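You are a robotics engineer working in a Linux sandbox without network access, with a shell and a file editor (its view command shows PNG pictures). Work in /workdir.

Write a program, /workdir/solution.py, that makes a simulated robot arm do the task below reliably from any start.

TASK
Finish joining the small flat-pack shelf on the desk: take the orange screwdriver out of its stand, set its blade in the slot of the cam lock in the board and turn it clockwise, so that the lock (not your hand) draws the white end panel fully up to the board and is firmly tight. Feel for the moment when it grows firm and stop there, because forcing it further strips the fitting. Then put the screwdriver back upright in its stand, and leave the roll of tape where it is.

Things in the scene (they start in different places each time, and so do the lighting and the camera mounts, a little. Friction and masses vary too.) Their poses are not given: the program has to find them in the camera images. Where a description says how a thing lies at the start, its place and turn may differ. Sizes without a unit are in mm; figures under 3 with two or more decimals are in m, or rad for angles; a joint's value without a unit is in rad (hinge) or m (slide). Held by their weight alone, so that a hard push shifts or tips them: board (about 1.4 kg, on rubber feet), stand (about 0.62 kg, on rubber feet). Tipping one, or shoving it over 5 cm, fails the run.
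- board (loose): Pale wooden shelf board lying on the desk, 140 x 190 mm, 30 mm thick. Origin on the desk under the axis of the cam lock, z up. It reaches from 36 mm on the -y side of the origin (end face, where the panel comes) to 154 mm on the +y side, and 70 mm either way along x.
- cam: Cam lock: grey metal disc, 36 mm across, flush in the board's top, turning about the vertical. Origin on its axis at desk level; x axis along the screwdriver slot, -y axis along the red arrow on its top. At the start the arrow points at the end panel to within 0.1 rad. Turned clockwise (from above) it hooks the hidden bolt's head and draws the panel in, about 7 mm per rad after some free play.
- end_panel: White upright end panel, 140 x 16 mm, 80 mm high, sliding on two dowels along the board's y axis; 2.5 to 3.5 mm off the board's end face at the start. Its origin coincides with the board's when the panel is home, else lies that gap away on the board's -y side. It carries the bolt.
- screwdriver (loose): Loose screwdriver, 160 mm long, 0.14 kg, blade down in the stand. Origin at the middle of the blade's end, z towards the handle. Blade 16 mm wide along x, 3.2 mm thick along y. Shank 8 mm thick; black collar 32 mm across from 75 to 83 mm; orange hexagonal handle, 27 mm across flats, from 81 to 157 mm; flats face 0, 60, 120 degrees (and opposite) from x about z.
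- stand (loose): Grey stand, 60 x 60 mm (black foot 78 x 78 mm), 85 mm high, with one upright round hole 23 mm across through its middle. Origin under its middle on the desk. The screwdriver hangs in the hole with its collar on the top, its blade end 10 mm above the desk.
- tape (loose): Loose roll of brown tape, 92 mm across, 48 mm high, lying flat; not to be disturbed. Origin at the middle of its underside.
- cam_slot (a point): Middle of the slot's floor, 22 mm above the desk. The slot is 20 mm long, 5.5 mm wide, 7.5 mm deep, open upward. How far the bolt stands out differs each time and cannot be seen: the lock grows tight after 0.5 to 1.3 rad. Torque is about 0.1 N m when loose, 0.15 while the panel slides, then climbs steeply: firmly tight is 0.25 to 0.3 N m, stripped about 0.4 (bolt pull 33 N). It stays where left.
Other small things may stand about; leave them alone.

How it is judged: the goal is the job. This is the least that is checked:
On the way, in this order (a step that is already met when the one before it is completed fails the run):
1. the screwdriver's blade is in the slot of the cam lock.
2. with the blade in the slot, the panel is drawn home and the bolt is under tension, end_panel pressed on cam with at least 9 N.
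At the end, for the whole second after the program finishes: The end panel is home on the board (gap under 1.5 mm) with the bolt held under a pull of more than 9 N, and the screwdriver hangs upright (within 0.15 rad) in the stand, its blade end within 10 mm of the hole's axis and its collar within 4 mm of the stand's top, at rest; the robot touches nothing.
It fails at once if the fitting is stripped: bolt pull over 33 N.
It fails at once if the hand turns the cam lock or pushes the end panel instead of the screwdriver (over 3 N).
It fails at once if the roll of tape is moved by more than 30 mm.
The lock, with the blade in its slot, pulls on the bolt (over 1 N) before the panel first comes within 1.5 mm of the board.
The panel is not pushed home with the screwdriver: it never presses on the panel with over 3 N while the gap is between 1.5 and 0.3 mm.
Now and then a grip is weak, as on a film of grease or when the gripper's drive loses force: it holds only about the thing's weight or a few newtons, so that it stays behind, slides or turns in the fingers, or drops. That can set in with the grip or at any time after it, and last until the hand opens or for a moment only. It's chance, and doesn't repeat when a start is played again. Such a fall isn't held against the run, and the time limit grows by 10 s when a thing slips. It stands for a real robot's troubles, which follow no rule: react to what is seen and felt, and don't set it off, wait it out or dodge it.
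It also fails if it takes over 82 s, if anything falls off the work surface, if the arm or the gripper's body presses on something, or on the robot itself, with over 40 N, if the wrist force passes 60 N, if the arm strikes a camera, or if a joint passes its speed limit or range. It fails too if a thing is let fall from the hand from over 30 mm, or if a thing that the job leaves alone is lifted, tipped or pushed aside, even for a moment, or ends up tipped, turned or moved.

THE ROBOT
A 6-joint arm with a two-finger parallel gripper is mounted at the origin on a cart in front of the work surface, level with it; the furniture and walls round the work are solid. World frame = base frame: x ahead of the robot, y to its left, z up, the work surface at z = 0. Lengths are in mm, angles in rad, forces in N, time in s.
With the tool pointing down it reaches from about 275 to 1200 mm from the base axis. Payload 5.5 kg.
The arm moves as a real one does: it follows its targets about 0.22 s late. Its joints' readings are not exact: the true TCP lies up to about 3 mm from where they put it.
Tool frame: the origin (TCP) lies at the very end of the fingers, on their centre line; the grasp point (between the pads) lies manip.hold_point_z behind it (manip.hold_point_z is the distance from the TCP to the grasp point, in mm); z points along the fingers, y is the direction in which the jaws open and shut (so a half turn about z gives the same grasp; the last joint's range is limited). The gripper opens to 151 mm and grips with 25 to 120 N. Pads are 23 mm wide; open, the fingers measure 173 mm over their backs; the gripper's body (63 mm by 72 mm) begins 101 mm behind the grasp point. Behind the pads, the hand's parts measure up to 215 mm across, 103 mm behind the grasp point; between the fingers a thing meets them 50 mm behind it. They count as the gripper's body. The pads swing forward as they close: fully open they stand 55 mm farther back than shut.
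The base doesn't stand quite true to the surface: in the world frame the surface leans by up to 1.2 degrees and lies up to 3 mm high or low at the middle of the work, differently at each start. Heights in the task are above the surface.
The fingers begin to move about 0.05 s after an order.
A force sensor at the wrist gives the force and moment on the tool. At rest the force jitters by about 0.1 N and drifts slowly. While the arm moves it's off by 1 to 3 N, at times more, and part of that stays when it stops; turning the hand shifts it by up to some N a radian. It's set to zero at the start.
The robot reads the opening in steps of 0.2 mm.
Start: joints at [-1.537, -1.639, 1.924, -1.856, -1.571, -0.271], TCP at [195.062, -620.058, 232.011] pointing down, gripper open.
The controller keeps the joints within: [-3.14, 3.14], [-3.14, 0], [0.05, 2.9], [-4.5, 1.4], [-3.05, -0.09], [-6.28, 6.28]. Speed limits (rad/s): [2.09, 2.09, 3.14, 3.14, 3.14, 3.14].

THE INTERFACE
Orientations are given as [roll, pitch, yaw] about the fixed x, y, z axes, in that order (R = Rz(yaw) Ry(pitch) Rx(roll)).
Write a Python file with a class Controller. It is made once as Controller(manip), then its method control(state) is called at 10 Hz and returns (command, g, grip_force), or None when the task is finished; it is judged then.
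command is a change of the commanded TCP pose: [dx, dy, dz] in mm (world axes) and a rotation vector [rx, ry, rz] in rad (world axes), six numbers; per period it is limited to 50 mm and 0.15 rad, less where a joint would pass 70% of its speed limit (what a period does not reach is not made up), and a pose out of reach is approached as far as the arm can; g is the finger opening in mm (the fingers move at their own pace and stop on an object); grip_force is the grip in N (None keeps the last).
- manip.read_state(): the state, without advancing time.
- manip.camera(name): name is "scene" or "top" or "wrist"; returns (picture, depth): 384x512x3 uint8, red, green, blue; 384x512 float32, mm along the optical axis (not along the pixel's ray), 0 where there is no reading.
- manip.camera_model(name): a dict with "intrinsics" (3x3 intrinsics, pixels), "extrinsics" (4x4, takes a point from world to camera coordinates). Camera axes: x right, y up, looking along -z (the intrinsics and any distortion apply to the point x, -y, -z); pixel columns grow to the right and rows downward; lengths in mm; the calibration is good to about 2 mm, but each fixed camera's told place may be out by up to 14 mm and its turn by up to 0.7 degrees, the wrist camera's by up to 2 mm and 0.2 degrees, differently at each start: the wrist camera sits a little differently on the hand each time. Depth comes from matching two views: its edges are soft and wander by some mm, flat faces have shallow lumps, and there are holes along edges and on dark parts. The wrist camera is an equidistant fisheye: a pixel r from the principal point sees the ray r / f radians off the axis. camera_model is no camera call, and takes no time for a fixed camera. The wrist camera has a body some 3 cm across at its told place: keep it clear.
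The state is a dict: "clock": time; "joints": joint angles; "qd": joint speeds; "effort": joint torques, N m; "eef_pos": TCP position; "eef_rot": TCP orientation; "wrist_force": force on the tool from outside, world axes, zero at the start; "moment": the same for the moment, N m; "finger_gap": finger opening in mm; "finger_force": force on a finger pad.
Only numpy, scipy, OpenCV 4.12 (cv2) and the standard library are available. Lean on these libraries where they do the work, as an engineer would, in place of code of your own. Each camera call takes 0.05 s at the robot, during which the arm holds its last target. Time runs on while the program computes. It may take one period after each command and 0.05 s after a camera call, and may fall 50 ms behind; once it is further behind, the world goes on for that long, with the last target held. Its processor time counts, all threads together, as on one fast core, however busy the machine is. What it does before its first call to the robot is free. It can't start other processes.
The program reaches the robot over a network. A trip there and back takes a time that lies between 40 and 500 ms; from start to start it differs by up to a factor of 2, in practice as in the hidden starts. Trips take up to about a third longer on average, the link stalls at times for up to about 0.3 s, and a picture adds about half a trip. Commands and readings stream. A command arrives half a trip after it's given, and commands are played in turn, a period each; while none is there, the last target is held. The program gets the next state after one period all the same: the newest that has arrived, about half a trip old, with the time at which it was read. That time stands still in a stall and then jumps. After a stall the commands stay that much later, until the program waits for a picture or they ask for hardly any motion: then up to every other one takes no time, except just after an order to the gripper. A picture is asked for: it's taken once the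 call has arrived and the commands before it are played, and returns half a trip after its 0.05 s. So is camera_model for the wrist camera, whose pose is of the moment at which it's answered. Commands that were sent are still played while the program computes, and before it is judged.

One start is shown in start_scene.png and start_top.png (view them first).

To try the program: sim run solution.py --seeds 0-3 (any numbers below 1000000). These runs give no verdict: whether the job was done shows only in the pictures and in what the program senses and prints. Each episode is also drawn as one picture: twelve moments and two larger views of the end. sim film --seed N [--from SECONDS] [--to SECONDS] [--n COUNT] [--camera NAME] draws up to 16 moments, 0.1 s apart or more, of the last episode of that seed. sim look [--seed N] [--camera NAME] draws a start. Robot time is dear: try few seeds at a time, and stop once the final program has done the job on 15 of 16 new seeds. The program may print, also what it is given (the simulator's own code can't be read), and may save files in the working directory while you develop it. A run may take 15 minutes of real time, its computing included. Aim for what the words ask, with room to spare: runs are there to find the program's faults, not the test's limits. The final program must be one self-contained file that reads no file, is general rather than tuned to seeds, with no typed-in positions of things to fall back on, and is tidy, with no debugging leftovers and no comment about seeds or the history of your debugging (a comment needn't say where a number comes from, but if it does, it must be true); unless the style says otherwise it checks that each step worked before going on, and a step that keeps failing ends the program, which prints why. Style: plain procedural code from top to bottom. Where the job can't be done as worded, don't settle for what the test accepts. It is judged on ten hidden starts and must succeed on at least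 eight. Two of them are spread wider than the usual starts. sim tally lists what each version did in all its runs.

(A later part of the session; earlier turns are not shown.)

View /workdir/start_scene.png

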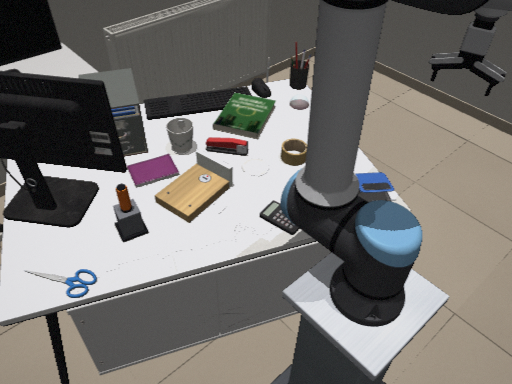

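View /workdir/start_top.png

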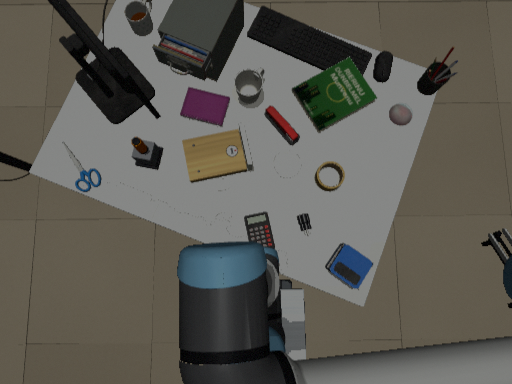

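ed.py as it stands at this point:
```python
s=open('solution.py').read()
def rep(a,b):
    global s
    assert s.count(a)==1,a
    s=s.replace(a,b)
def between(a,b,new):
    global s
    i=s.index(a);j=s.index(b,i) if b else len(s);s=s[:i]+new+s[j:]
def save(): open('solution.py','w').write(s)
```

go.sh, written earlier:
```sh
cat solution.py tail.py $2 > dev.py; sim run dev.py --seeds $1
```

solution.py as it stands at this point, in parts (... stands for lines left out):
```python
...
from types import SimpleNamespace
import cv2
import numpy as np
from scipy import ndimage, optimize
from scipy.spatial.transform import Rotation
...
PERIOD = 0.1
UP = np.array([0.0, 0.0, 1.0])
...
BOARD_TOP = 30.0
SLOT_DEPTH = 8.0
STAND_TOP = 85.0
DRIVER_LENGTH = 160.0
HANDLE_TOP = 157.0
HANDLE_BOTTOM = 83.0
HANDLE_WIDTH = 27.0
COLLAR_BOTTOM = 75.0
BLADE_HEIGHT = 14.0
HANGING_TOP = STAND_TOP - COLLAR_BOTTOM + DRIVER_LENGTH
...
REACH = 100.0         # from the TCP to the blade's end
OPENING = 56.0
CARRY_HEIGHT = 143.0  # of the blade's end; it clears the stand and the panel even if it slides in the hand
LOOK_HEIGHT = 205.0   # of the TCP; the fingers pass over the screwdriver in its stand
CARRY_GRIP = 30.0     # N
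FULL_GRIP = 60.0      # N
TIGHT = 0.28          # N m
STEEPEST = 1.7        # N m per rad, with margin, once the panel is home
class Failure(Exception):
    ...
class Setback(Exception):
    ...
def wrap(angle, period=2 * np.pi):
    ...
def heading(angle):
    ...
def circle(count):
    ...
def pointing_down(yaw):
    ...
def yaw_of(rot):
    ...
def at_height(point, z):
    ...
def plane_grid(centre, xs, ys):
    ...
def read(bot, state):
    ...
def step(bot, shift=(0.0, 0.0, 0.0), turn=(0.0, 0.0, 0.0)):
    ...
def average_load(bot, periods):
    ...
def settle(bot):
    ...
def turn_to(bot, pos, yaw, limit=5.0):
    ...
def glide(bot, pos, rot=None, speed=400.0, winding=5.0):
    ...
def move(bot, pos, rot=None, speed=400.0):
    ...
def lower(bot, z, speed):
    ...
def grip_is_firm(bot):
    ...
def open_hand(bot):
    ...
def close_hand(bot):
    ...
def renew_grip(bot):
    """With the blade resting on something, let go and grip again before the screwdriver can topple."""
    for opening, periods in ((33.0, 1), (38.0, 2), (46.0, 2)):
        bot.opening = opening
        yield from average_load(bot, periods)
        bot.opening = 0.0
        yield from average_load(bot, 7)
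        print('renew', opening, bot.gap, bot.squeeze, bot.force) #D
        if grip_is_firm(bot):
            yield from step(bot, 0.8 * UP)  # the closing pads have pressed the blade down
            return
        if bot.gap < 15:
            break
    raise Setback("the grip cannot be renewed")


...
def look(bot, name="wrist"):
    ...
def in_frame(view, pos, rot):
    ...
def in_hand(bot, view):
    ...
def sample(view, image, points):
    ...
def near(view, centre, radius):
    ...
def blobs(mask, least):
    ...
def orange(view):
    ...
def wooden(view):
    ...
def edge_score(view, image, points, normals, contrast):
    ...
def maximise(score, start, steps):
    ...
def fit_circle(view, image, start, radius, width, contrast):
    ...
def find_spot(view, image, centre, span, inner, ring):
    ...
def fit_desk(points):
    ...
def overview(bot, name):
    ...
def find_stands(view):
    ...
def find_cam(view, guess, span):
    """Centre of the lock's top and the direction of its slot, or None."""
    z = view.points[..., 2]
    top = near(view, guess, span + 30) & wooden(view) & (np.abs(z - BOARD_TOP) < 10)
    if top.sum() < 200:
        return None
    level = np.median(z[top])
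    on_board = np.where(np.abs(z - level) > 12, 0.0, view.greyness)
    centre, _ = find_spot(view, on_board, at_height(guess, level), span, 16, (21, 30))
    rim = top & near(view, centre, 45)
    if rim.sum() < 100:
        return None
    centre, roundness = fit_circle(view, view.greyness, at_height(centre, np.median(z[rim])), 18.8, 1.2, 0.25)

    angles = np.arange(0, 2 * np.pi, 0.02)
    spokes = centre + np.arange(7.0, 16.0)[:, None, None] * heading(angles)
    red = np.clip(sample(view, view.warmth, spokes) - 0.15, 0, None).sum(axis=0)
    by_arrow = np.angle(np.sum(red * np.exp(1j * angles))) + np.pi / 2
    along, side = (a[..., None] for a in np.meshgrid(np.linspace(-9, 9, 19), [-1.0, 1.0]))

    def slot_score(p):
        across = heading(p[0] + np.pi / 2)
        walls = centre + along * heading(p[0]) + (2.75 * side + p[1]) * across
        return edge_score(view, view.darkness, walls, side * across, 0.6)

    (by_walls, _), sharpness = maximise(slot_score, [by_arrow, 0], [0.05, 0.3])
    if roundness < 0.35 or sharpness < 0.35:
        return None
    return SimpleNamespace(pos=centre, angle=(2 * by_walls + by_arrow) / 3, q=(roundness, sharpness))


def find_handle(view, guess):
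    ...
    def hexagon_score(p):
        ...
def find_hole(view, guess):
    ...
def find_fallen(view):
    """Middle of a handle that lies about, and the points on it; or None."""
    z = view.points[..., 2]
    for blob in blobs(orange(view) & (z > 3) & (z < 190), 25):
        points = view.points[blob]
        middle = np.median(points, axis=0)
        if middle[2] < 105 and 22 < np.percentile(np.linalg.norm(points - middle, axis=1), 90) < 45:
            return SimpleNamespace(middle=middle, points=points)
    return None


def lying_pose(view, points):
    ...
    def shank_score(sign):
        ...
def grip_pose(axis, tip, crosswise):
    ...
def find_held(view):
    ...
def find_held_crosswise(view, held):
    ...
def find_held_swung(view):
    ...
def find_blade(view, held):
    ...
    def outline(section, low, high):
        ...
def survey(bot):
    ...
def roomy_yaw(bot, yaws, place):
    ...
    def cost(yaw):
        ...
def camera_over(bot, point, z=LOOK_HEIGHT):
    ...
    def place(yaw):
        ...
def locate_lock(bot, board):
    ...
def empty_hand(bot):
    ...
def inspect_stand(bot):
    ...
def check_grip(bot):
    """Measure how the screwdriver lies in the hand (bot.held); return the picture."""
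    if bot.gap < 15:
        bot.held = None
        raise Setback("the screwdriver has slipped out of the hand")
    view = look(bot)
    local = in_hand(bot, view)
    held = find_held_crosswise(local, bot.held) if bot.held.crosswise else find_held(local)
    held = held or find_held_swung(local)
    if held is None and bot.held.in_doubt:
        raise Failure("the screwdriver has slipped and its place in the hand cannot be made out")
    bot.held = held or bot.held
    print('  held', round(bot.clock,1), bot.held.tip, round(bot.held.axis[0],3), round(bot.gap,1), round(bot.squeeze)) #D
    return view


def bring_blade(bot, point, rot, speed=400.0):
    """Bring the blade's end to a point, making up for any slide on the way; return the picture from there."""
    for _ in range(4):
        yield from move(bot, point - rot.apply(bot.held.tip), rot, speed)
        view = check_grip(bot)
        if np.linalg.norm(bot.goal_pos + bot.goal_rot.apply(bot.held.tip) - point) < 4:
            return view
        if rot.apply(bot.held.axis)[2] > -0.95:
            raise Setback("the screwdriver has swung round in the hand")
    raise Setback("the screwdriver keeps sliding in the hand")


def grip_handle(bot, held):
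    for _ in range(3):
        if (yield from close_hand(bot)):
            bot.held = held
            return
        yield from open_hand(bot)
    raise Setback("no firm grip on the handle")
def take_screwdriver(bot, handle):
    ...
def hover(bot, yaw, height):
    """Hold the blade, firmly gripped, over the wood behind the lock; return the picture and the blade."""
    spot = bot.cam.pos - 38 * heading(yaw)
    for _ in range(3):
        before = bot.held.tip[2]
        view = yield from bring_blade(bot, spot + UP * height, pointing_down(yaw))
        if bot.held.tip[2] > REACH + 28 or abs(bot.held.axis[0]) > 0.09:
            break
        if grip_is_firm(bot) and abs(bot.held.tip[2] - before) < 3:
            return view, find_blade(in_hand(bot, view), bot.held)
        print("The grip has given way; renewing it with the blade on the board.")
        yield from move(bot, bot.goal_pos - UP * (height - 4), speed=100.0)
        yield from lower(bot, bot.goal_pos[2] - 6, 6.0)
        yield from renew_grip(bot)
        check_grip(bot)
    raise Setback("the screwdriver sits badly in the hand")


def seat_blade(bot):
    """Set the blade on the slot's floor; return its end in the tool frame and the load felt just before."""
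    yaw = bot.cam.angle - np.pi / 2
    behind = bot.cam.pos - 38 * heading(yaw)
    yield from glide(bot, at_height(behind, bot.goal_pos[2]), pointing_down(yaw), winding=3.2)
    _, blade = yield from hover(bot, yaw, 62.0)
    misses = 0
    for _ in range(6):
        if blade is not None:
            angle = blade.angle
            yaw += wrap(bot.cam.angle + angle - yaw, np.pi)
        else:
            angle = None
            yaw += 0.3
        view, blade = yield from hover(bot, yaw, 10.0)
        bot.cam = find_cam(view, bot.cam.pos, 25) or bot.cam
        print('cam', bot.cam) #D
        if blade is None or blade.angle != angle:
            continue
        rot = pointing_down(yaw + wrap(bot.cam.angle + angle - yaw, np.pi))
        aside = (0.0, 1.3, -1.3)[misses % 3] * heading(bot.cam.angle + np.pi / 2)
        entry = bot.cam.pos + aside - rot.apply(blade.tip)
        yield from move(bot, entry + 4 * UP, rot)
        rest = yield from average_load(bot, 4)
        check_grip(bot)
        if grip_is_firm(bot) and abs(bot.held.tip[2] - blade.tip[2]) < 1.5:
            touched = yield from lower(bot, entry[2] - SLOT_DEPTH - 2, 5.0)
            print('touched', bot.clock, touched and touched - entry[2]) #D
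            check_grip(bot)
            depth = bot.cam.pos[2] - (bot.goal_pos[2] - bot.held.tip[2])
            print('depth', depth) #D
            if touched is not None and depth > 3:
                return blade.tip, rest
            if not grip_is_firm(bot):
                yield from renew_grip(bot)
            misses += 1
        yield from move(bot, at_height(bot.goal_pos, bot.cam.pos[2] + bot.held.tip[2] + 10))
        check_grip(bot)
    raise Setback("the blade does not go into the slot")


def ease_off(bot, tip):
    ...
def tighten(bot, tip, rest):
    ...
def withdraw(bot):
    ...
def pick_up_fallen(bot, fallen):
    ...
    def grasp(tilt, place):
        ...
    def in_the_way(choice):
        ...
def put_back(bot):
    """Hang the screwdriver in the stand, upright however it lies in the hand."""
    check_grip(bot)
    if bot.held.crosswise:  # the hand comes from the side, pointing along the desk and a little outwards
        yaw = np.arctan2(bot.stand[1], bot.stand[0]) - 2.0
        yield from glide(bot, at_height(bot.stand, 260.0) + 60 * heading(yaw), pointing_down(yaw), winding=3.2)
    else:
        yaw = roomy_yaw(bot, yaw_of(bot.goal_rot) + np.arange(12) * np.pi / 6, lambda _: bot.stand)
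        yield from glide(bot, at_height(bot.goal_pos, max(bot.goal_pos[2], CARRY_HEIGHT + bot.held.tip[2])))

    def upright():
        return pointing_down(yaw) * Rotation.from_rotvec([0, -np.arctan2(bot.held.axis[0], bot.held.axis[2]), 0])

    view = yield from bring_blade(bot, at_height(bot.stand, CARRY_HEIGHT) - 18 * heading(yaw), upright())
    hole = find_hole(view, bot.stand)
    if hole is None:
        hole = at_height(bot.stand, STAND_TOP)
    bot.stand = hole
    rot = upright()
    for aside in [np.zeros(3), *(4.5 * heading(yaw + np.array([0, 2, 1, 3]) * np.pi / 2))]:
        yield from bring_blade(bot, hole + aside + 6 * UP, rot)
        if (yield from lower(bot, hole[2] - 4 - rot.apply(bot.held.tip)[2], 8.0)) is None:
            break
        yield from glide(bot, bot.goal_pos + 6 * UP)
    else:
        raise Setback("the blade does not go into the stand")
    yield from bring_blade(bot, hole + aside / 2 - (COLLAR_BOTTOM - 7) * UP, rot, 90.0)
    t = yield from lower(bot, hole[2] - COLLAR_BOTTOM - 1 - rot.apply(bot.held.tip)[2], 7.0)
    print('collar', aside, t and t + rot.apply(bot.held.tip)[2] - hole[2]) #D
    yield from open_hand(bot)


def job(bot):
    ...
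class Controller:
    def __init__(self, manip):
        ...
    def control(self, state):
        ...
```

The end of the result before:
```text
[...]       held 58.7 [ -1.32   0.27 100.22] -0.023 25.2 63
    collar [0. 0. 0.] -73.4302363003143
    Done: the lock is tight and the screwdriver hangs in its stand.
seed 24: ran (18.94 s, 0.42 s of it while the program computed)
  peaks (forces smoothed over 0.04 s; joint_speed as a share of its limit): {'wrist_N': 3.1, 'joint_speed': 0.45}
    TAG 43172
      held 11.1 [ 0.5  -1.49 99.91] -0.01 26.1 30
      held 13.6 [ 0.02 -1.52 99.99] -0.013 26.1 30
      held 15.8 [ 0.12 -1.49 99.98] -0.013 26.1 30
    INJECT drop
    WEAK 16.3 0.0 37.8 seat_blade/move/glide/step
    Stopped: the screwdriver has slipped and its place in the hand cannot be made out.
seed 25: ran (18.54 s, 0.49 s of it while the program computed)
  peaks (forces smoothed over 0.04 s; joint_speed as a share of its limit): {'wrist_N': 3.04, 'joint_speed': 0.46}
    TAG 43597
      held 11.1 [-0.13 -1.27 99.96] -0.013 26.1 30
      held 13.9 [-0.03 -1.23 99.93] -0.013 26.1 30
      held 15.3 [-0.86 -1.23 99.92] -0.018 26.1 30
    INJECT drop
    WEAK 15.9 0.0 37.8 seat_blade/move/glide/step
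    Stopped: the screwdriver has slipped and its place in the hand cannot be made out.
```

```bash
cd /workdir; python3 - <<'E'
from ed import *
between("    if bot.gap < 15:\n        bot.held = None","def bring_blade",'''    for _ in range(4):
        if not HANDLE_WIDTH - 12 < bot.gap < HANDLE_WIDTH + 12:
            bot.held = None
            raise Setback("the screwdriver has slipped out of the hand")
        view = look(bot)
        local = in_hand(bot, view)
        held = find_held_crosswise(local, bot.held) if bot.held.crosswise else find_held(local)
        held = held or find_held_swung(local)
        if held is not None or not bot.held.in_doubt:
            bot.held = held or bot.held
            print('  held', round(bot.clock,1), bot.held.tip, round(bot.held.axis[0],3), round(bot.gap,1), round(bot.squeeze), 'STALE' * (held is None)) #D
            return view
        yield from average_load(bot, 4)
    raise Failure("the screwdriver has slipped and its place in the hand cannot be made out")


''')
import re
s2=re.sub(r'(?<!def )check_grip\(bot\)','yield from check_grip(bot)',open('solution.py').read())
import ed
ed.s=re.sub(r'(?<!def )check_grip\(bot\)','yield from check_grip(bot)',ed.s)
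rep("(z > 3) & (z < 190), 25)","(z > 3) & (z < 190) & near(view, np.zeros(2), 1000), 25)")
save()
E
F='^seed .*(ran|stopped)|peaks|WEAK|firm/|Setback|Stopped|Done|Lock|touched|given|renew|collar|Trace|Error|INJ|lying|choice|STALE|TAG'
sh go.sh 24-26 injA.py | grep -E "$F"
```

```text
seed 24: ran (81.13 s, 1.46 s of it while the program computed)
  peaks (forces smoothed over 0.04 s; joint_speed as a share of its limit): {'wrist_N': 26.51, 'joint_speed': 0.44}
    TAG 43172
    WEAK 9.9 13.6 26.7 take_screwdriver/move/glide/step
    firm/open 10.2 35.7 25.9 take_screwdriver/move/glide/step
    INJECT drop
    WEAK 16.6 0.0 37.6 seat_blade/move/glide/step
    Setback at 17.7 s: the screwdriver has slipped out of the hand.
    firm/open 17.7 0.0 43.8 empty_hand/open_hand/step
    lying [ 451.79 -185.63   15.77] [ 0.11 -0.99  0.03] [70.85 28.07 15.21] 0.7852788710981702 -0.1525923242370609
    choice (np.float64(0.5279620192721585), 100) 0
      held 36.1 [88.11 -1.18 42.41] 0.874 26.3 61 STALE
    collar [0. 0. 0.] -74.6145496544699
    touched 56.95 -6.907050219932188
    Lock tight at 0.273 N m after 1.02 rad.
    collar [0. 0. 0.] -74.06540880143635
    Done: the lock is tight and the screwdriver hangs in its stand.
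seed 25: stopped at 82.00 s: out of time (82.0 s, 1.18 s of it while the program computed)
  peaks (forces smoothed over 0.04 s; joint_speed as a share of its limit): {'wrist_N': 20.87, 'joint_speed': 0.46}
    TAG 43597
    INJECT drop
    WEAK 15.7 0.0 37.8 seat_blade/move/glide/step
    Setback at 16.8 s: the screwdriver has slipped out of the hand.
    firm/open 16.8 0.0 43.8 empty_hand/open_hand/step
    lying [528.19 135.4   13.88] [-0.12 -0.99 -0.03] [71.13 28.58 19.54] -0.03659048589401688 1.5288433411408964
    choice (np.float64(0.5268861453398556), 112) 0
      held 43.6 [95.32 -1.21 44.99] 0.879 26.5 61 STALE
    collar [0. 0. 0.] -74.65428606065704
    touched 65.1583 -6.962854866992046
    Lock tight at 0.275 N m after 1.11 rad.
seed 26: stopped at 82.00 s: out of time (82.0 s, 1.26 s of it while the program computed)
  peaks (forces smoothed over 0.04 s; joint_speed as a share of its limit): {'wrist_N': 18.18, 'joint_speed': 0.56}
    TAG 44238
    INJECT drop
    WEAK 16.0 14.3 26.7 seat_blade/move/glide/step
    Setback at 16.9 s: the screwdriver has slipped out of the hand.
    firm/open 16.9 0.0 70.1 empty_hand/glide/step
    lying [512.36 210.64  24.83] [-0.07  0.94  0.33] [70.88 27.8  18.7 ] 0.6506948410705581 0.102599943442469
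    choice (np.float64(0.8381491907678894), 112) 0
      held 38.1 [93.91  1.49 49.67] 0.865 26.5 61 STALE
    collar [0. 0. 0.] -72.8604718860326
    touched 59.5833 -6.084657932337109
    Lock tight at 0.278 N m after 1.35 rad.
```

```bash
cd /workdir; cp solution.py dbg_solution.py; sed -i '/#D$/d' solution.py; python3 - <<'E'
from ed import *
rep(", q=(roundness, sharpness))",")")
rep("    t = yield from lower(","    yield from lower(")
save()
E
awk 'length>120{print FILENAME": "FNR}' solution.py; sed -n '1,215p;470,900p' solution.py
```

```text
"""Tighten the shelf's cam lock with the screwdriver and put the screwdriver back.

The job is a generator that yields one command per control period. Lengths are in mm and, unless a
function says otherwise, poses are in the desk frame: the base frame levelled to the desk's surface.
"""
from types import SimpleNamespace

import cv2
import numpy as np
from scipy import ndimage, optimize
from scipy.spatial.transform import Rotation

cv2.setNumThreads(1)

PERIOD = 0.1
UP = np.array([0.0, 0.0, 1.0])

# The things
BOARD_TOP = 30.0
SLOT_DEPTH = 8.0
STAND_TOP = 85.0
DRIVER_LENGTH = 160.0
HANDLE_TOP = 157.0
HANDLE_BOTTOM = 83.0
HANDLE_WIDTH = 27.0
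COLLAR_BOTTOM = 75.0
BLADE_HEIGHT = 14.0
HANGING_TOP = STAND_TOP - COLLAR_BOTTOM + DRIVER_LENGTH

# The way they are handled
REACH = 100.0         # from the TCP to the blade's end
OPENING = 56.0
CARRY_HEIGHT = 143.0  # of the blade's end; it clears the stand and the panel even if it slides in the hand
LOOK_HEIGHT = 205.0   # of the TCP; the fingers pass over the screwdriver in its stand
CARRY_GRIP = 30.0     # N
FULL_GRIP = 60.0      # N
TIGHT = 0.28          # N m
STEEPEST = 1.7        # N m per rad, with margin, once the panel is home


class Failure(Exception):
    """The job cannot go on."""


class Setback(Exception):
    """A step went wrong; the screwdriver has to be taken afresh."""


# ---------------------------------------------------------------- geometry

def wrap(angle, period=2 * np.pi):
    return (angle + period / 2) % period - period / 2


def heading(angle):
    return np.stack([np.cos(angle), np.sin(angle), np.zeros_like(angle)], axis=-1)


def circle(count):
    return heading(np.linspace(0, 2 * np.pi, count, endpoint=False))


def pointing_down(yaw):
    return Rotation.from_euler("xyz", [np.pi, 0.0, yaw])


def yaw_of(rot):
    """Direction of the camera's side of the hand; taken from the jaws' axis, which is kept level."""
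    jaws = rot.apply([0.0, 1.0, 0.0])
    return np.arctan2(jaws[0], -jaws[1])


def at_height(point, z):
    return np.array([point[0], point[1], z])


def plane_grid(centre, xs, ys):
    x, y = np.meshgrid(xs, ys)
    return np.dstack([x, y, np.zeros_like(x)]) + centre


# ---------------------------------------------------------------- motion

def read(bot, state):
    to_desk = bot.desk_rot.inv()
    bot.clock = state["clock"]
    bot.pos = to_desk.apply(state["eef_pos"] - bot.desk_pos)
    bot.rot = to_desk * Rotation.from_euler("xyz", state["eef_rot"])
    bot.force = to_desk.apply(state["wrist_force"])
    bot.moment = to_desk.apply(state["moment"])
    bot.last_joint = state["joints"][5]
    bot.gap = state["finger_gap"]
    bot.squeeze = state["finger_force"]


def step(bot, shift=(0.0, 0.0, 0.0), turn=(0.0, 0.0, 0.0)):
    """Send one command and take in the next state."""
    bot.goal_pos = bot.goal_pos + shift
    bot.goal_rot = Rotation.from_rotvec(turn) * bot.goal_rot
    command = np.r_[bot.desk_rot.apply(shift), bot.desk_rot.apply(turn)]
    read(bot, (yield command, bot.opening, bot.grip))
    if bot.held is not None and not grip_is_firm(bot):
        bot.held.in_doubt = True


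def average_load(bot, periods):
    """Hold still and return the mean wrist force and moment."""
    loads = []
    for _ in range(periods):
        yield from step(bot)
        loads.append([bot.force, bot.moment])
    return np.mean(loads, axis=0)


def settle(bot):
    """Wait for the arm to reach its target; False if it stays well short of it."""
    for _ in range(15):
        yield from step(bot)
        off, askew = np.linalg.norm(bot.goal_pos - bot.pos), (bot.goal_rot * bot.rot.inv()).magnitude()
        if off < 0.4 and askew < 0.004:
            break
    return off < 2 and askew < 0.02


def turn_to(bot, pos, yaw, limit=5.0):
    """The turn about the vertical that leads to a yaw: the short way, unless that winds the last joint past limit."""
    turn = wrap(yaw - yaw_of(bot.goal_rot))
    swing = np.arctan2(pos[1], pos[0]) - np.arctan2(bot.pos[1], bot.pos[0])
    joint = bot.last_joint + swing - wrap(yaw_of(bot.goal_rot) - yaw_of(bot.rot)) - turn
    return turn + 2 * np.pi * np.sign(joint) if abs(joint) > limit and abs(turn) > 0.3 else turn


def glide(bot, pos, rot=None, speed=400.0, winding=5.0):
    """Send a smooth straight move. A descent is broken off if the grip gives way during it."""
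    start, rot = bot.goal_rot, bot.goal_rot if rot is None else rot
    shift = pos - bot.goal_pos
    swivel = UP * turn_to(bot, pos, yaw_of(rot), winding)
    tilt = (start.inv() * Rotation.from_rotvec(-swivel) * rot).as_rotvec()
    length = np.linalg.norm(shift)
    swing = abs(np.arctan2(pos[1], pos[0]) - np.arctan2(bot.goal_pos[1], bot.goal_pos[0]))
    cruise = max(length / speed + np.linalg.norm(tilt) / 1.5, np.hypot(swivel[2], 1.7 * np.linalg.norm(tilt)) / 1.3,
                 (abs(swivel[2]) + swing) / 1.9, np.sqrt(length / 1000))
    pace = np.convolve(np.ones(int(cruise / PERIOD) + 1), np.ones(int(np.clip(cruise / PERIOD, 1, 4)) + 1))
    progress = np.r_[0, np.cumsum(pace)] / pace.sum()
    watch = shift[2] < -5 and bot.held is not None and grip_is_firm(bot)
    for done, share in zip(progress[1:], np.diff(progress)):
        target = Rotation.from_rotvec(done * swivel) * start * Rotation.from_rotvec(done * tilt)
        yield from step(bot, shift * share, (target * bot.goal_rot.inv()).as_rotvec())
        if watch and not grip_is_firm(bot):
            yield from step(bot, UP * np.clip(bot.pos[2] - bot.goal_pos[2], 0, 30))
            return


def move(bot, pos, rot=None, speed=400.0):
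    """Glide and wait. What the controller's limits cut off the motion is sent once more."""
    rot = bot.goal_rot if rot is None else rot
    for _ in range(2):
        yield from glide(bot, pos, rot, speed)
        if (yield from settle(bot)):
            return
        if np.linalg.norm(bot.force) > 15:
            raise Failure("the hand has run into something")
        bot.goal_pos, bot.goal_rot = bot.pos, bot.rot
    raise Failure("the arm does not reach its target")


def lower(bot, z, speed):
    """Creep down to the height z. On meeting something, back off to there and return that height."""
    rest = bot.force[2]
    for _ in range(int((bot.goal_pos[2] - z) / 0.2) + 15):
        free = bot.pos[2]
        lowest = max(z, bot.pos[2] - 3.0)  # the target never leads by more than a mild push
        yield from step(bot, -UP * np.clip(bot.goal_pos[2] - lowest, 0, speed * PERIOD))
        if bot.force[2] - rest > 2.5:
            touched = (free + bot.pos[2]) / 2
            yield from step(bot, UP * (free + 0.3 - bot.goal_pos[2]))
            yield from settle(bot)
            return touched
        if bot.pos[2] < z + 0.5:
            break
    return None


def grip_is_firm(bot):
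    return bot.squeeze > 0.7 * bot.grip and HANDLE_WIDTH - 5 < bot.gap < HANDLE_WIDTH + 5


def open_hand(bot):
    bot.opening, bot.held = OPENING, None
    for _ in range(15):
        if bot.gap > OPENING - 8:
            return
        yield from step(bot)


def close_hand(bot):
    """Close, gently over the last millimetres; True if the grip is then firm."""
    for bot.opening in np.arange(min(bot.opening, 36.0), HANDLE_WIDTH - 2, -5.0):
        yield from step(bot)
    bot.opening = 0.0
    firm = 0
    for _ in range(9):
        yield from step(bot)
        firm = firm + 1 if grip_is_firm(bot) else 0
        if firm == 3:
            return True
    return False


def renew_grip(bot):
    """With the blade resting on something, let go and grip again before the screwdriver can topple."""
    for opening, periods in ((33.0, 1), (38.0, 2), (46.0, 2)):
        bot.opening = opening
        yield from average_load(bot, periods)
        bot.opening = 0.0
    """How the screwdriver lies in the hand: its direction towards the blade and the blade's end, tool frame."""
    return SimpleNamespace(axis=axis, tip=tip, crosswise=crosswise, in_doubt=False)


def find_held(view):
    """Axis and blade end of a screwdriver held along the fingers, or None; all in the tool frame."""
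    x, y, z = np.moveaxis(view.points, -1, 0)
    warmth = cv2.GaussianBlur(view.warmth, (0, 0), 0.7)
    between = (np.abs(y) < 11) & (np.abs(x) < 35) & (z > -85) & (z < 20)
    handle = between & (warmth > 0.17)
    if handle.sum() < 60:
        return None
    dark_top = between & (warmth < 0.13) & (z < np.percentile(z[handle], 5) + 6)
    caps = blobs(cv2.morphologyEx(dark_top.astype(np.uint8), cv2.MORPH_CLOSE, np.ones((5, 5))), 100)
    if not caps:
        return None
    cap, _ = fit_circle(view, -warmth, np.median(view.points[caps[0] & dark_top], axis=0), 12.5, 1.5, 0.4)
    # The lean shows in where the handle's near edge meets the collar.
    length = DRIVER_LENGTH - HANDLE_BOTTOM
    xs = np.arange(-25.0, 70.0, 0.2)
    line = sample(view, warmth, plane_grid(cap + length * UP, xs, [0.0]))[0]
    on_handle = line > 0.6 * np.median(warmth[handle])
    ends = np.flatnonzero(on_handle[:-1] & ~on_handle[1:])
    if not ends.size:
        return None
    lean = (xs[ends[0]] - HANDLE_WIDTH / np.sqrt(3)) / length
    axis = np.array([lean, 0, 1]) / np.hypot(lean, 1)
    return grip_pose(axis, cap + DRIVER_LENGTH * axis, crosswise=False)


def find_held_crosswise(view, held):
    """Correct the pose of a screwdriver held across the fingers from its shank's depth, or None; tool frame."""
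    towards_camera = np.cross([0.0, 1.0, 0.0], held.axis)
    frame = np.array([-held.axis, [0.0, 1.0, 0.0], towards_camera])
    along, aside, out = np.moveaxis((view.points - held.tip) @ frame.T, -1, 0)
    handle = orange(view) & (np.abs(aside) < 10) & (np.abs(out - 13) < 15) & (along > 40) & (along < 170)
    if handle.sum() < 60:
        return None
    slide = np.percentile(along[handle], 1) - HANDLE_BOTTOM
    ridge = []
    for place in np.arange(20.0, 66.0, 5.0):
        piece = (np.abs(along - slide - place) < 2.5) & (np.abs(aside) < 10) & (np.abs(out) < 20)
        if piece.sum() > 10:
            crest = piece & (out > np.percentile(out[piece], 70))
            ridge.append([place, aside[crest].mean(), out[crest].mean() - 4])
    if len(ridge) < 6:
        return None
    places, asides, outs = np.transpose(ridge)
    slope, end = np.polyfit(places, outs, 1)
    axis = (held.axis - slope * towards_camera) / np.hypot(1, slope)
    return grip_pose(axis, held.tip + np.array([slide, asides.mean(), end]) @ frame, crosswise=True)


def find_held_swung(view):
    """A screwdriver that has swung round between the pads, towards the camera, or None; tool frame."""
    x, y, z = np.moveaxis(view.points, -1, 0)
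    points = view.points[orange(view) & (np.abs(y) < 18) & (np.hypot(x, z) < 100)]
    if len(points) < 150:
        return None
    middle = points.mean(axis=0)
    axis = np.linalg.svd((points - middle) * [1, 0, 1], full_matrices=False)[2][0]
    axis *= np.sign(axis[0])
    to_tip = np.percentile((points - middle) @ axis, 99) + HANDLE_BOTTOM
    rough = grip_pose(axis, middle + to_tip * axis - 11 * np.cross([0.0, 1.0, 0.0], axis), crosswise=True)
    return find_held_crosswise(view, rough)


def find_blade(view, held):
    """The blade's exact end and direction, from its outline against wood, or None; all in the tool frame."""
    pitch, half, slack = 0.25, 13, np.array([20, 10])
    xs = np.arange(-half, half, pitch)
    seen = sample(view, view.greyness, plane_grid(held.tip, *(np.arange(-half - s, half + s, pitch)
                                                              for s in slack * pitch)))

    def outline(section, low, high):
        rays = np.vstack([held.tip + section - h * held.axis for h in (low, high)]) - view.pos
        flat = view.pos + rays * ((held.tip[2] - view.pos[2]) / rays[:, 2:]) - held.tip
        hull = cv2.convexHull(np.round((flat[:, :2] + half) / pitch * 16).astype(np.int32))
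        return cv2.fillConvexPoly(np.zeros((xs.size, xs.size), np.float32), hull, 1.0, shift=4)

    shank = outline(4 * circle(20), BLADE_HEIGHT, COLLAR_BOTTOM)
    visible = ((outline(16.3 * circle(40), COLLAR_BOTTOM, HANDLE_BOTTOM) == 0) & (xs > -7)).astype(np.float32)
    fits = []
    for angle in np.pi / 2 + np.array([-1, 0, 1]) * np.pi / 3:  # the pads lie on one of three pairs of flats
        corners = np.array([a * heading(angle) + b * heading(angle + np.pi / 2) for a in (-8, 8) for b in (-1.6, 1.6)])
        template = cv2.GaussianBlur(np.maximum(outline(corners, 0, BLADE_HEIGHT), shank), (0, 0), 0.6 / pitch)
        match = cv2.matchTemplate(seen, template, cv2.TM_CCOEFF_NORMED, mask=visible)
        _, score, _, place = cv2.minMaxLoc(np.nan_to_num(match, posinf=0))
        fits.append(SimpleNamespace(tip=held.tip + at_height((place - slack) * pitch, 0), angle=angle, score=score))
    best, second, _ = sorted(fits, key=lambda fit: -fit.score)
    return best if best.score > max(0.75, second.score + 0.04) else None


# ---------------------------------------------------------------- the steps of the job

def survey(bot):
    """Rough places of the stand and the board; notes the tall things to keep the hand away from."""
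    stands, boards, tall = [], [], []
    for name in ("top", "scene"):
        view = overview(bot, name)
        z = view.points[..., 2]
        stands += find_stands(view)
        boards += [view.points[blob] for blob in blobs(wooden(view) & (np.abs(z - BOARD_TOP) < 12), 600)[:1]]
        distance = np.nan_to_num(np.linalg.norm(view.points - view.pos, axis=-1))
        solid = ndimage.morphological_gradient(distance, size=3) < 30  # not the stray points along edges
        tall.append(view.points[solid & (z > 195) & (z < 520) & ~near(view, bot.pos, 160)][::2])
    bot.tall = np.vstack(tall)
    stands = [stand for stand in stands if np.sum(np.hypot(*(bot.tall - stand.pos)[:, :2].T) < 50) < 5]
    if not stands or not boards:
        raise Failure("the screwdriver or the board is not in view")
    return min(stands, key=lambda stand: stand.misfit).pos, np.median(boards[0], axis=0)


def roomy_yaw(bot, yaws, place):
    """Of the yaws that leave room for the hand and its camera with the TCP at place(yaw), the nearest."""
    def cost(yaw):
        parts = place(yaw) + np.array([100 * heading(yaw), 60 * heading(yaw + np.pi / 2),
                                       60 * heading(yaw - np.pi / 2)])
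        room = np.linalg.norm(bot.tall[:, None, :2] - parts[:, :2], axis=-1).min(initial=70)
        return abs(turn_to(bot, place(yaw), yaw)) - room / 5
    return min(yaws, key=cost)


def camera_over(bot, point, z=LOOK_HEIGHT):
    """Bring the wrist camera straight above a point, with the TCP at the height z."""
    def place(yaw):
        return at_height(point, z) - pointing_down(yaw).apply(at_height(bot.mount.pos, 0))
    yaw = roomy_yaw(bot, yaw_of(bot.goal_rot) + np.arange(12) * np.pi / 6, place)
    yield from move(bot, place(yaw), pointing_down(yaw))


def locate_lock(bot, board):
    """Level the working frame to the desk and find the lock."""
    yield from camera_over(bot, board)
    view = look(bot)
    a, b, c = fit_desk(view.points[near(view, board, 280)])
    bot.desk_pos, bot.desk_rot = UP * c, Rotation.align_vectors([[-a, -b, 1.0]], [UP])[0]
    bot.goal_pos = bot.desk_rot.inv().apply(bot.goal_pos - bot.desk_pos)
    bot.goal_rot = bot.desk_rot.inv() * bot.goal_rot
    cam = find_cam(in_frame(view, bot.desk_pos, bot.desk_rot), board, 100)
    for _ in range(2):
        if cam is None:
            yield from move(bot, bot.goal_pos - 30 * UP, pointing_down(yaw_of(bot.goal_rot) + 0.5))
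            cam = find_cam(look(bot), board, 100)
    if cam is None:
        raise Failure("the cam lock is not to be seen on the board")
    return cam


def empty_hand(bot):
    """Open the hand and draw it back along the fingers to where it can move freely."""
    yield from open_hand(bot)
    if bot.goal_pos[2] < LOOK_HEIGHT - 15:
        back = bot.goal_pos - bot.goal_rot.apply(45 * UP)
        if bot.goal_rot.apply(UP)[2] > -0.95:
            yield from glide(bot, back)
        yield from glide(bot, at_height(bot.goal_pos, LOOK_HEIGHT))


def inspect_stand(bot):
    """Look into the stand from straight above; return the handle if the screwdriver hangs there."""
    for attempt in range(3):
        yield from camera_over(bot, bot.stand)
        view = look(bot)
        handle = find_handle(view, bot.stand)
        if handle is None:
            hole = find_hole(view, bot.stand)
            if hole is not None:
                bot.stand = hole
                return None
            yield from glide(bot, bot.goal_pos, pointing_down(yaw_of(bot.goal_rot) + 0.5))
        else:
            bot.stand = handle.pos
            if handle.score > 0.55 or attempt > 0:
                return handle
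    raise Failure("neither the screwdriver nor the empty hole is to be seen in the stand")


def check_grip(bot):
    """Measure how the screwdriver lies in the hand (bot.held); return the picture."""
    for _ in range(4):
        if not HANDLE_WIDTH - 12 < bot.gap < HANDLE_WIDTH + 12:
            bot.held = None
            raise Setback("the screwdriver has slipped out of the hand")
        view = look(bot)
        local = in_hand(bot, view)
        held = find_held_crosswise(local, bot.held) if bot.held.crosswise else find_held(local)
        held = held or find_held_swung(local)
        if held is not None or not bot.held.in_doubt:
            bot.held = held or bot.held
            return view
        yield from average_load(bot, 4)
    raise Failure("the screwdriver has slipped and its place in the hand cannot be made out")


def bring_blade(bot, point, rot, speed=400.0):
    """Bring the blade's end to a point, making up for any slide on the way; return the picture from there."""
    for _ in range(4):
        yield from move(bot, point - rot.apply(bot.held.tip), rot, speed)
        view = yield from check_grip(bot)
        if np.linalg.norm(bot.goal_pos + bot.goal_rot.apply(bot.held.tip) - point) < 4:
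            return view
        if rot.apply(bot.held.axis)[2] > -0.95:
            raise Setback("the screwdriver has swung round in the hand")
    raise Setback("the screwdriver keeps sliding in the hand")


def grip_handle(bot, held):
    for _ in range(3):
        if (yield from close_hand(bot)):
            bot.held = held
            return
        yield from open_hand(bot)
    raise Setback("no firm grip on the handle")


def take_screwdriver(bot, handle):
    """Grip two flats of the handle and lift the screwdriver clear of the stand."""
    yaw = roomy_yaw(bot, handle.flat + np.pi / 2 + np.arange(6) * np.pi / 3, lambda _: handle.pos)
    rot = pointing_down(yaw)
    yield from glide(bot, handle.pos + UP * (DRIVER_LENGTH + 25), rot)
    yield from move(bot, handle.pos + UP * REACH, speed=150.0)
    seen = find_held(in_hand(bot, look(bot)))
    if seen is not None:
        cap = seen.tip - DRIVER_LENGTH * seen.axis
        yield from glide(bot, bot.goal_pos + rot.apply([0, np.clip(cap[1], -5, 5), 0]))
    bot.grip = CARRY_GRIP
    yield from grip_handle(bot, grip_pose(UP, REACH * UP, crosswise=False))
    yield from move(bot, at_height(bot.goal_pos, CARRY_HEIGHT + REACH), speed=200.0)
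    yield from check_grip(bot)
    if not grip_is_firm(bot) or bot.held.tip[2] > REACH + 10:
        raise Setback("the screwdriver slides in the hand as it is lifted")


def hover(bot, yaw, height):
    """Hold the blade, firmly gripped, over the wood behind the lock; return the picture and the blade."""
    spot = bot.cam.pos - 38 * heading(yaw)
    for _ in range(3):
        before = bot.held.tip[2]
        view = yield from bring_blade(bot, spot + UP * height, pointing_down(yaw))
        if bot.held.tip[2] > REACH + 28 or abs(bot.held.axis[0]) > 0.09:
            break
        if grip_is_firm(bot) and abs(bot.held.tip[2] - before) < 3:
            return view, find_blade(in_hand(bot, view), bot.held)
        print("The grip has given way; renewing it with the blade on the board.")
        yield from move(bot, bot.goal_pos - UP * (height - 4), speed=100.0)
        yield from lower(bot, bot.goal_pos[2] - 6, 6.0)
        yield from renew_grip(bot)
        yield from check_grip(bot)
    raise Setback("the screwdriver sits badly in the hand")


def seat_blade(bot):
    """Set the blade on the slot's floor; return its end in the tool frame and the load felt just before."""
    yaw = bot.cam.angle - np.pi / 2
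    behind = bot.cam.pos - 38 * heading(yaw)
    yield from glide(bot, at_height(behind, bot.goal_pos[2]), pointing_down(yaw), winding=3.2)
    _, blade = yield from hover(bot, yaw, 62.0)
    misses = 0
    for _ in range(6):
        if blade is not None:
            angle = blade.angle
            yaw += wrap(bot.cam.angle + angle - yaw, np.pi)
        else:
            angle = None
            yaw += 0.3
        view, blade = yield from hover(bot, yaw, 10.0)
        bot.cam = find_cam(view, bot.cam.pos, 25) or bot.cam
        if blade is None or blade.angle != angle:
            continue
        rot = pointing_down(yaw + wrap(bot.cam.angle + angle - yaw, np.pi))
        aside = (0.0, 1.3, -1.3)[misses % 3] * heading(bot.cam.angle + np.pi / 2)
        entry = bot.cam.pos + aside - rot.apply(blade.tip)
        yield from move(bot, entry + 4 * UP, rot)
        rest = yield from average_load(bot, 4)
        yield from check_grip(bot)
        if grip_is_firm(bot) and abs(bot.held.tip[2] - blade.tip[2]) < 1.5:
            touched = yield from lower(bot, entry[2] - SLOT_DEPTH - 2, 5.0)
            yield from check_grip(bot)
            depth = bot.cam.pos[2] - (bot.goal_pos[2] - bot.held.tip[2])
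            if touched is not None and depth > 3:
                return blade.tip, rest
            if not grip_is_firm(bot):
                yield from renew_grip(bot)
            misses += 1
        yield from move(bot, at_height(bot.goal_pos, bot.cam.pos[2] + bot.held.tip[2] + 10))
        yield from check_grip(bot)
    raise Setback("the blade does not go into the slot")


def ease_off(bot, tip):
    """Turn back within the slot's play, to take the load off the blade."""
    rot = pointing_down(yaw_of(bot.rot) + 0.14)
    yield from move(bot, bot.goal_pos + bot.goal_rot.apply(tip) - rot.apply(tip), rot)


def tighten(bot, tip, rest):
    """Turn clockwise about the blade until the lock is firm.

    The target angle never leads the measured one by more than would bring the torque to its goal if
    the steep rise began at once, so neither the arm's lag nor a stalled link can overtighten.
    """
    bot.grip = FULL_GRIP
    yield from average_load(bot, 3)
    start = yaw_of(bot.rot)
    turns, torques = [], []
    regrips = 0
    for _ in range(350):
        if not grip_is_firm(bot):
            regrips += 1
            if regrips > 3 or bot.gap < 15:
                raise Setback("the grip keeps giving way")
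            print("The grip has given way; renewing it with the blade in the slot.")
            yield from ease_off(bot, tip)
            yield from renew_grip(bot)
            turns, torques = [], []
        force, moment = bot.force - rest[0], bot.moment - rest[1]
        lever = bot.rot.apply(tip)
        turns.append(wrap(start - yaw_of(bot.rot)))
        torques.append(moment[2] - np.cross(lever, force)[2] / 1000)
        if turns[-1] > 1.9 or (turns[-1] > 0.6 and len(turns) > 30 and max(torques[-15:]) < 0.04):
            raise Setback("the lock does not grow tight")
        # Firm means clearly above the torque that sliding the panel took a little earlier.
        earlier = [t for a, t in zip(turns, torques) if 0.08 < turns[-1] - a < 0.16]
        goal = np.clip(np.mean(earlier or [0.0]) + 0.06, TIGHT, TIGHT + 0.035)
        ordered = wrap(start - yaw_of(bot.goal_rot))
        if np.mean(torques[-5:]) > goal - 0.008:
            break
        safe = np.mean(turns[-3:]) + min((goal - np.mean(torques[-3:])) / STEEPEST, 0.085)
        turn = -UP * np.clip(safe - ordered, 0, 0.018)
        yield from step(bot, np.cross(lever, turn) + 0.015 * at_height(force, 0), turn)
    else:
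        raise Setback("the lock does not grow tight")
    print(f"Lock tight at {np.mean(torques[-5:]):.3f} N m after {turns[-1]:.2f} rad.")
    bot.tight = True
    yield from ease_off(bot, tip)


def withdraw(bot):
    """Lift the blade just out of the slot and make sure that the screwdriver comes along."""
    seated = bot.goal_pos
    for _ in range(3):
        if not grip_is_firm(bot):
            yield from renew_grip(bot)
        yield from move(bot, seated + 4 * UP)
        yield from check_grip(bot)
        if grip_is_firm(bot) and bot.goal_pos[2] - bot.held.tip[2] > bot.cam.pos[2] - SLOT_DEPTH + 2.5:
            bot.grip = CARRY_GRIP
            return
        yield from lower(bot, seated[2], 6.0)
        yield from renew_grip(bot)
    raise Setback("the screwdriver stays behind in the slot")


def pick_up_fallen(bot, fallen):
    """Find the screwdriver on the desk and lift it, gripped across its handle."""
    if fallen is None:
        yield from camera_over(bot, (bot.stand + bot.cam.pos) / 2, 280.0)
        fallen = find_fallen(look(bot)) or find_fallen(overview(bot, "scene")) or find_fallen(overview(bot, "top"))
    if fallen is None:
        raise Failure("the screwdriver is neither in its stand nor to be seen on the desk")
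    yield from camera_over(bot, fallen.middle)
    view = look(bot)
    fallen = find_fallen(view)
    if fallen is None:
        raise Setback("the fallen screwdriver is not where it seemed to be")
    lying = lying_pose(view, fallen.points)
    clutter = np.vstack([bot.tall, view.points[view.points[..., 2] < 130][::2]])

    def grasp(tilt, place):
        """TCP pose with the fingers leaning towards the blade and the camera on the blade's side."""
        rot = pointing_down(np.arctan2(lying.axis[1], lying.axis[0])) * Rotation.from_rotvec([0, tilt, 0])
        return lying.tip - place * lying.axis + rot.apply(UP) * (12.0 - 11.5 * np.sin(tilt)) / np.cos(tilt), rot

    def in_the_way(choice):
        pos, rot = grasp(*choice)
        x, y, z = np.abs((clutter - pos) @ rot.as_matrix()).T
        fingers = (x < 14) & (y > 20) & (y < 42) & (z < 60) & (clutter[:, 2] > pos[2])
        hand = (x < 40) & (y < 70) & (z > 55) & (z < 300) & (clutter[:, 2] > pos[2] + 25)
        wrist = (np.hypot(x, y) < 120) & (z > 200) & (z < 480)
        cramped = np.hypot(*(pos - rot.apply(400 * UP))[:2]) < 300
        return max(np.sum(fingers | hand | wrist) - 10, 0) + 50 * cramped

    tilts = np.clip(np.arcsin(lying.axis[2]) + np.array([0.5, 0.3]), 0.0, 0.95)
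    choice = min([(tilt, place) for tilt in tilts for place in (112, 100, 126, 140)], key=in_the_way)
    if in_the_way(choice) > 80:
        raise Failure("the fallen screwdriver lies where the hand cannot get at it")
    pos, rot = grasp(*choice)
    yield from glide(bot, at_height(pos - rot.apply(40 * UP), 150.0), rot)
    yield from glide(bot, pos - rot.apply(40 * UP))
    yield from move(bot, pos + 3 * UP, speed=80.0)
    yield from lower(bot, pos[2], 6.0)
    bot.grip = FULL_GRIP
    to_tool = bot.goal_rot.inv()
    yield from grip_handle(bot, grip_pose(to_tool.apply(lying.axis), to_tool.apply(lying.tip - bot.goal_pos), True))
    yield from move(bot, at_height(bot.goal_pos, 200.0))


def put_back(bot):
    """Hang the screwdriver in the stand, upright however it lies in the hand."""
    yield from check_grip(bot)
    if bot.held.crosswise:  # the hand comes from the side, pointing along the desk and a little outwards
        yaw = np.arctan2(bot.stand[1], bot.stand[0]) - 2.0
        yield from glide(bot, at_height(bot.stand, 260.0) + 60 * heading(yaw), pointing_down(yaw), winding=3.2)
    else:
        yaw = roomy_yaw(bot, yaw_of(bot.goal_rot) + np.arange(12) * np.pi / 6, lambda _: bot.stand)
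        yield from glide(bot, at_height(bot.goal_pos, max(bot.goal_pos[2], CARRY_HEIGHT + bot.held.tip[2])))

    def upright():
        return pointing_down(yaw) * Rotation.from_rotvec([0, -np.arctan2(bot.held.axis[0], bot.held.axis[2]), 0])

    view = yield from bring_blade(bot, at_height(bot.stand, CARRY_HEIGHT) - 18 * heading(yaw), upright())
    hole = find_hole(view, bot.stand)
    if hole is None:
        hole = at_height(bot.stand, STAND_TOP)
    bot.stand = hole
    rot = upright()
    for aside in [np.zeros(3), *(4.5 * heading(yaw + np.array([0, 2, 1, 3]) * np.pi / 2))]:
        yield from bring_blade(bot, hole + aside + 6 * UP, rot)
        if (yield from lower(bot, hole[2] - 4 - rot.apply(bot.held.tip)[2], 8.0)) is None:
            break
        yield from glide(bot, bot.goal_pos + 6 * UP)
    else:
        raise Setback("the blade does not go into the stand")
    yield from bring_blade(bot, hole + aside / 2 - (COLLAR_BOTTOM - 7) * UP, rot, 90.0)
    yield from lower(bot, hole[2] - COLLAR_BOTTOM - 1 - rot.apply(bot.held.tip)[2], 7.0)
    yield from open_hand(bot)


def job(bot):
    bot.mount = in_frame(look(bot), bot.pos, bot.rot)  # where the wrist camera sits on the hand
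```

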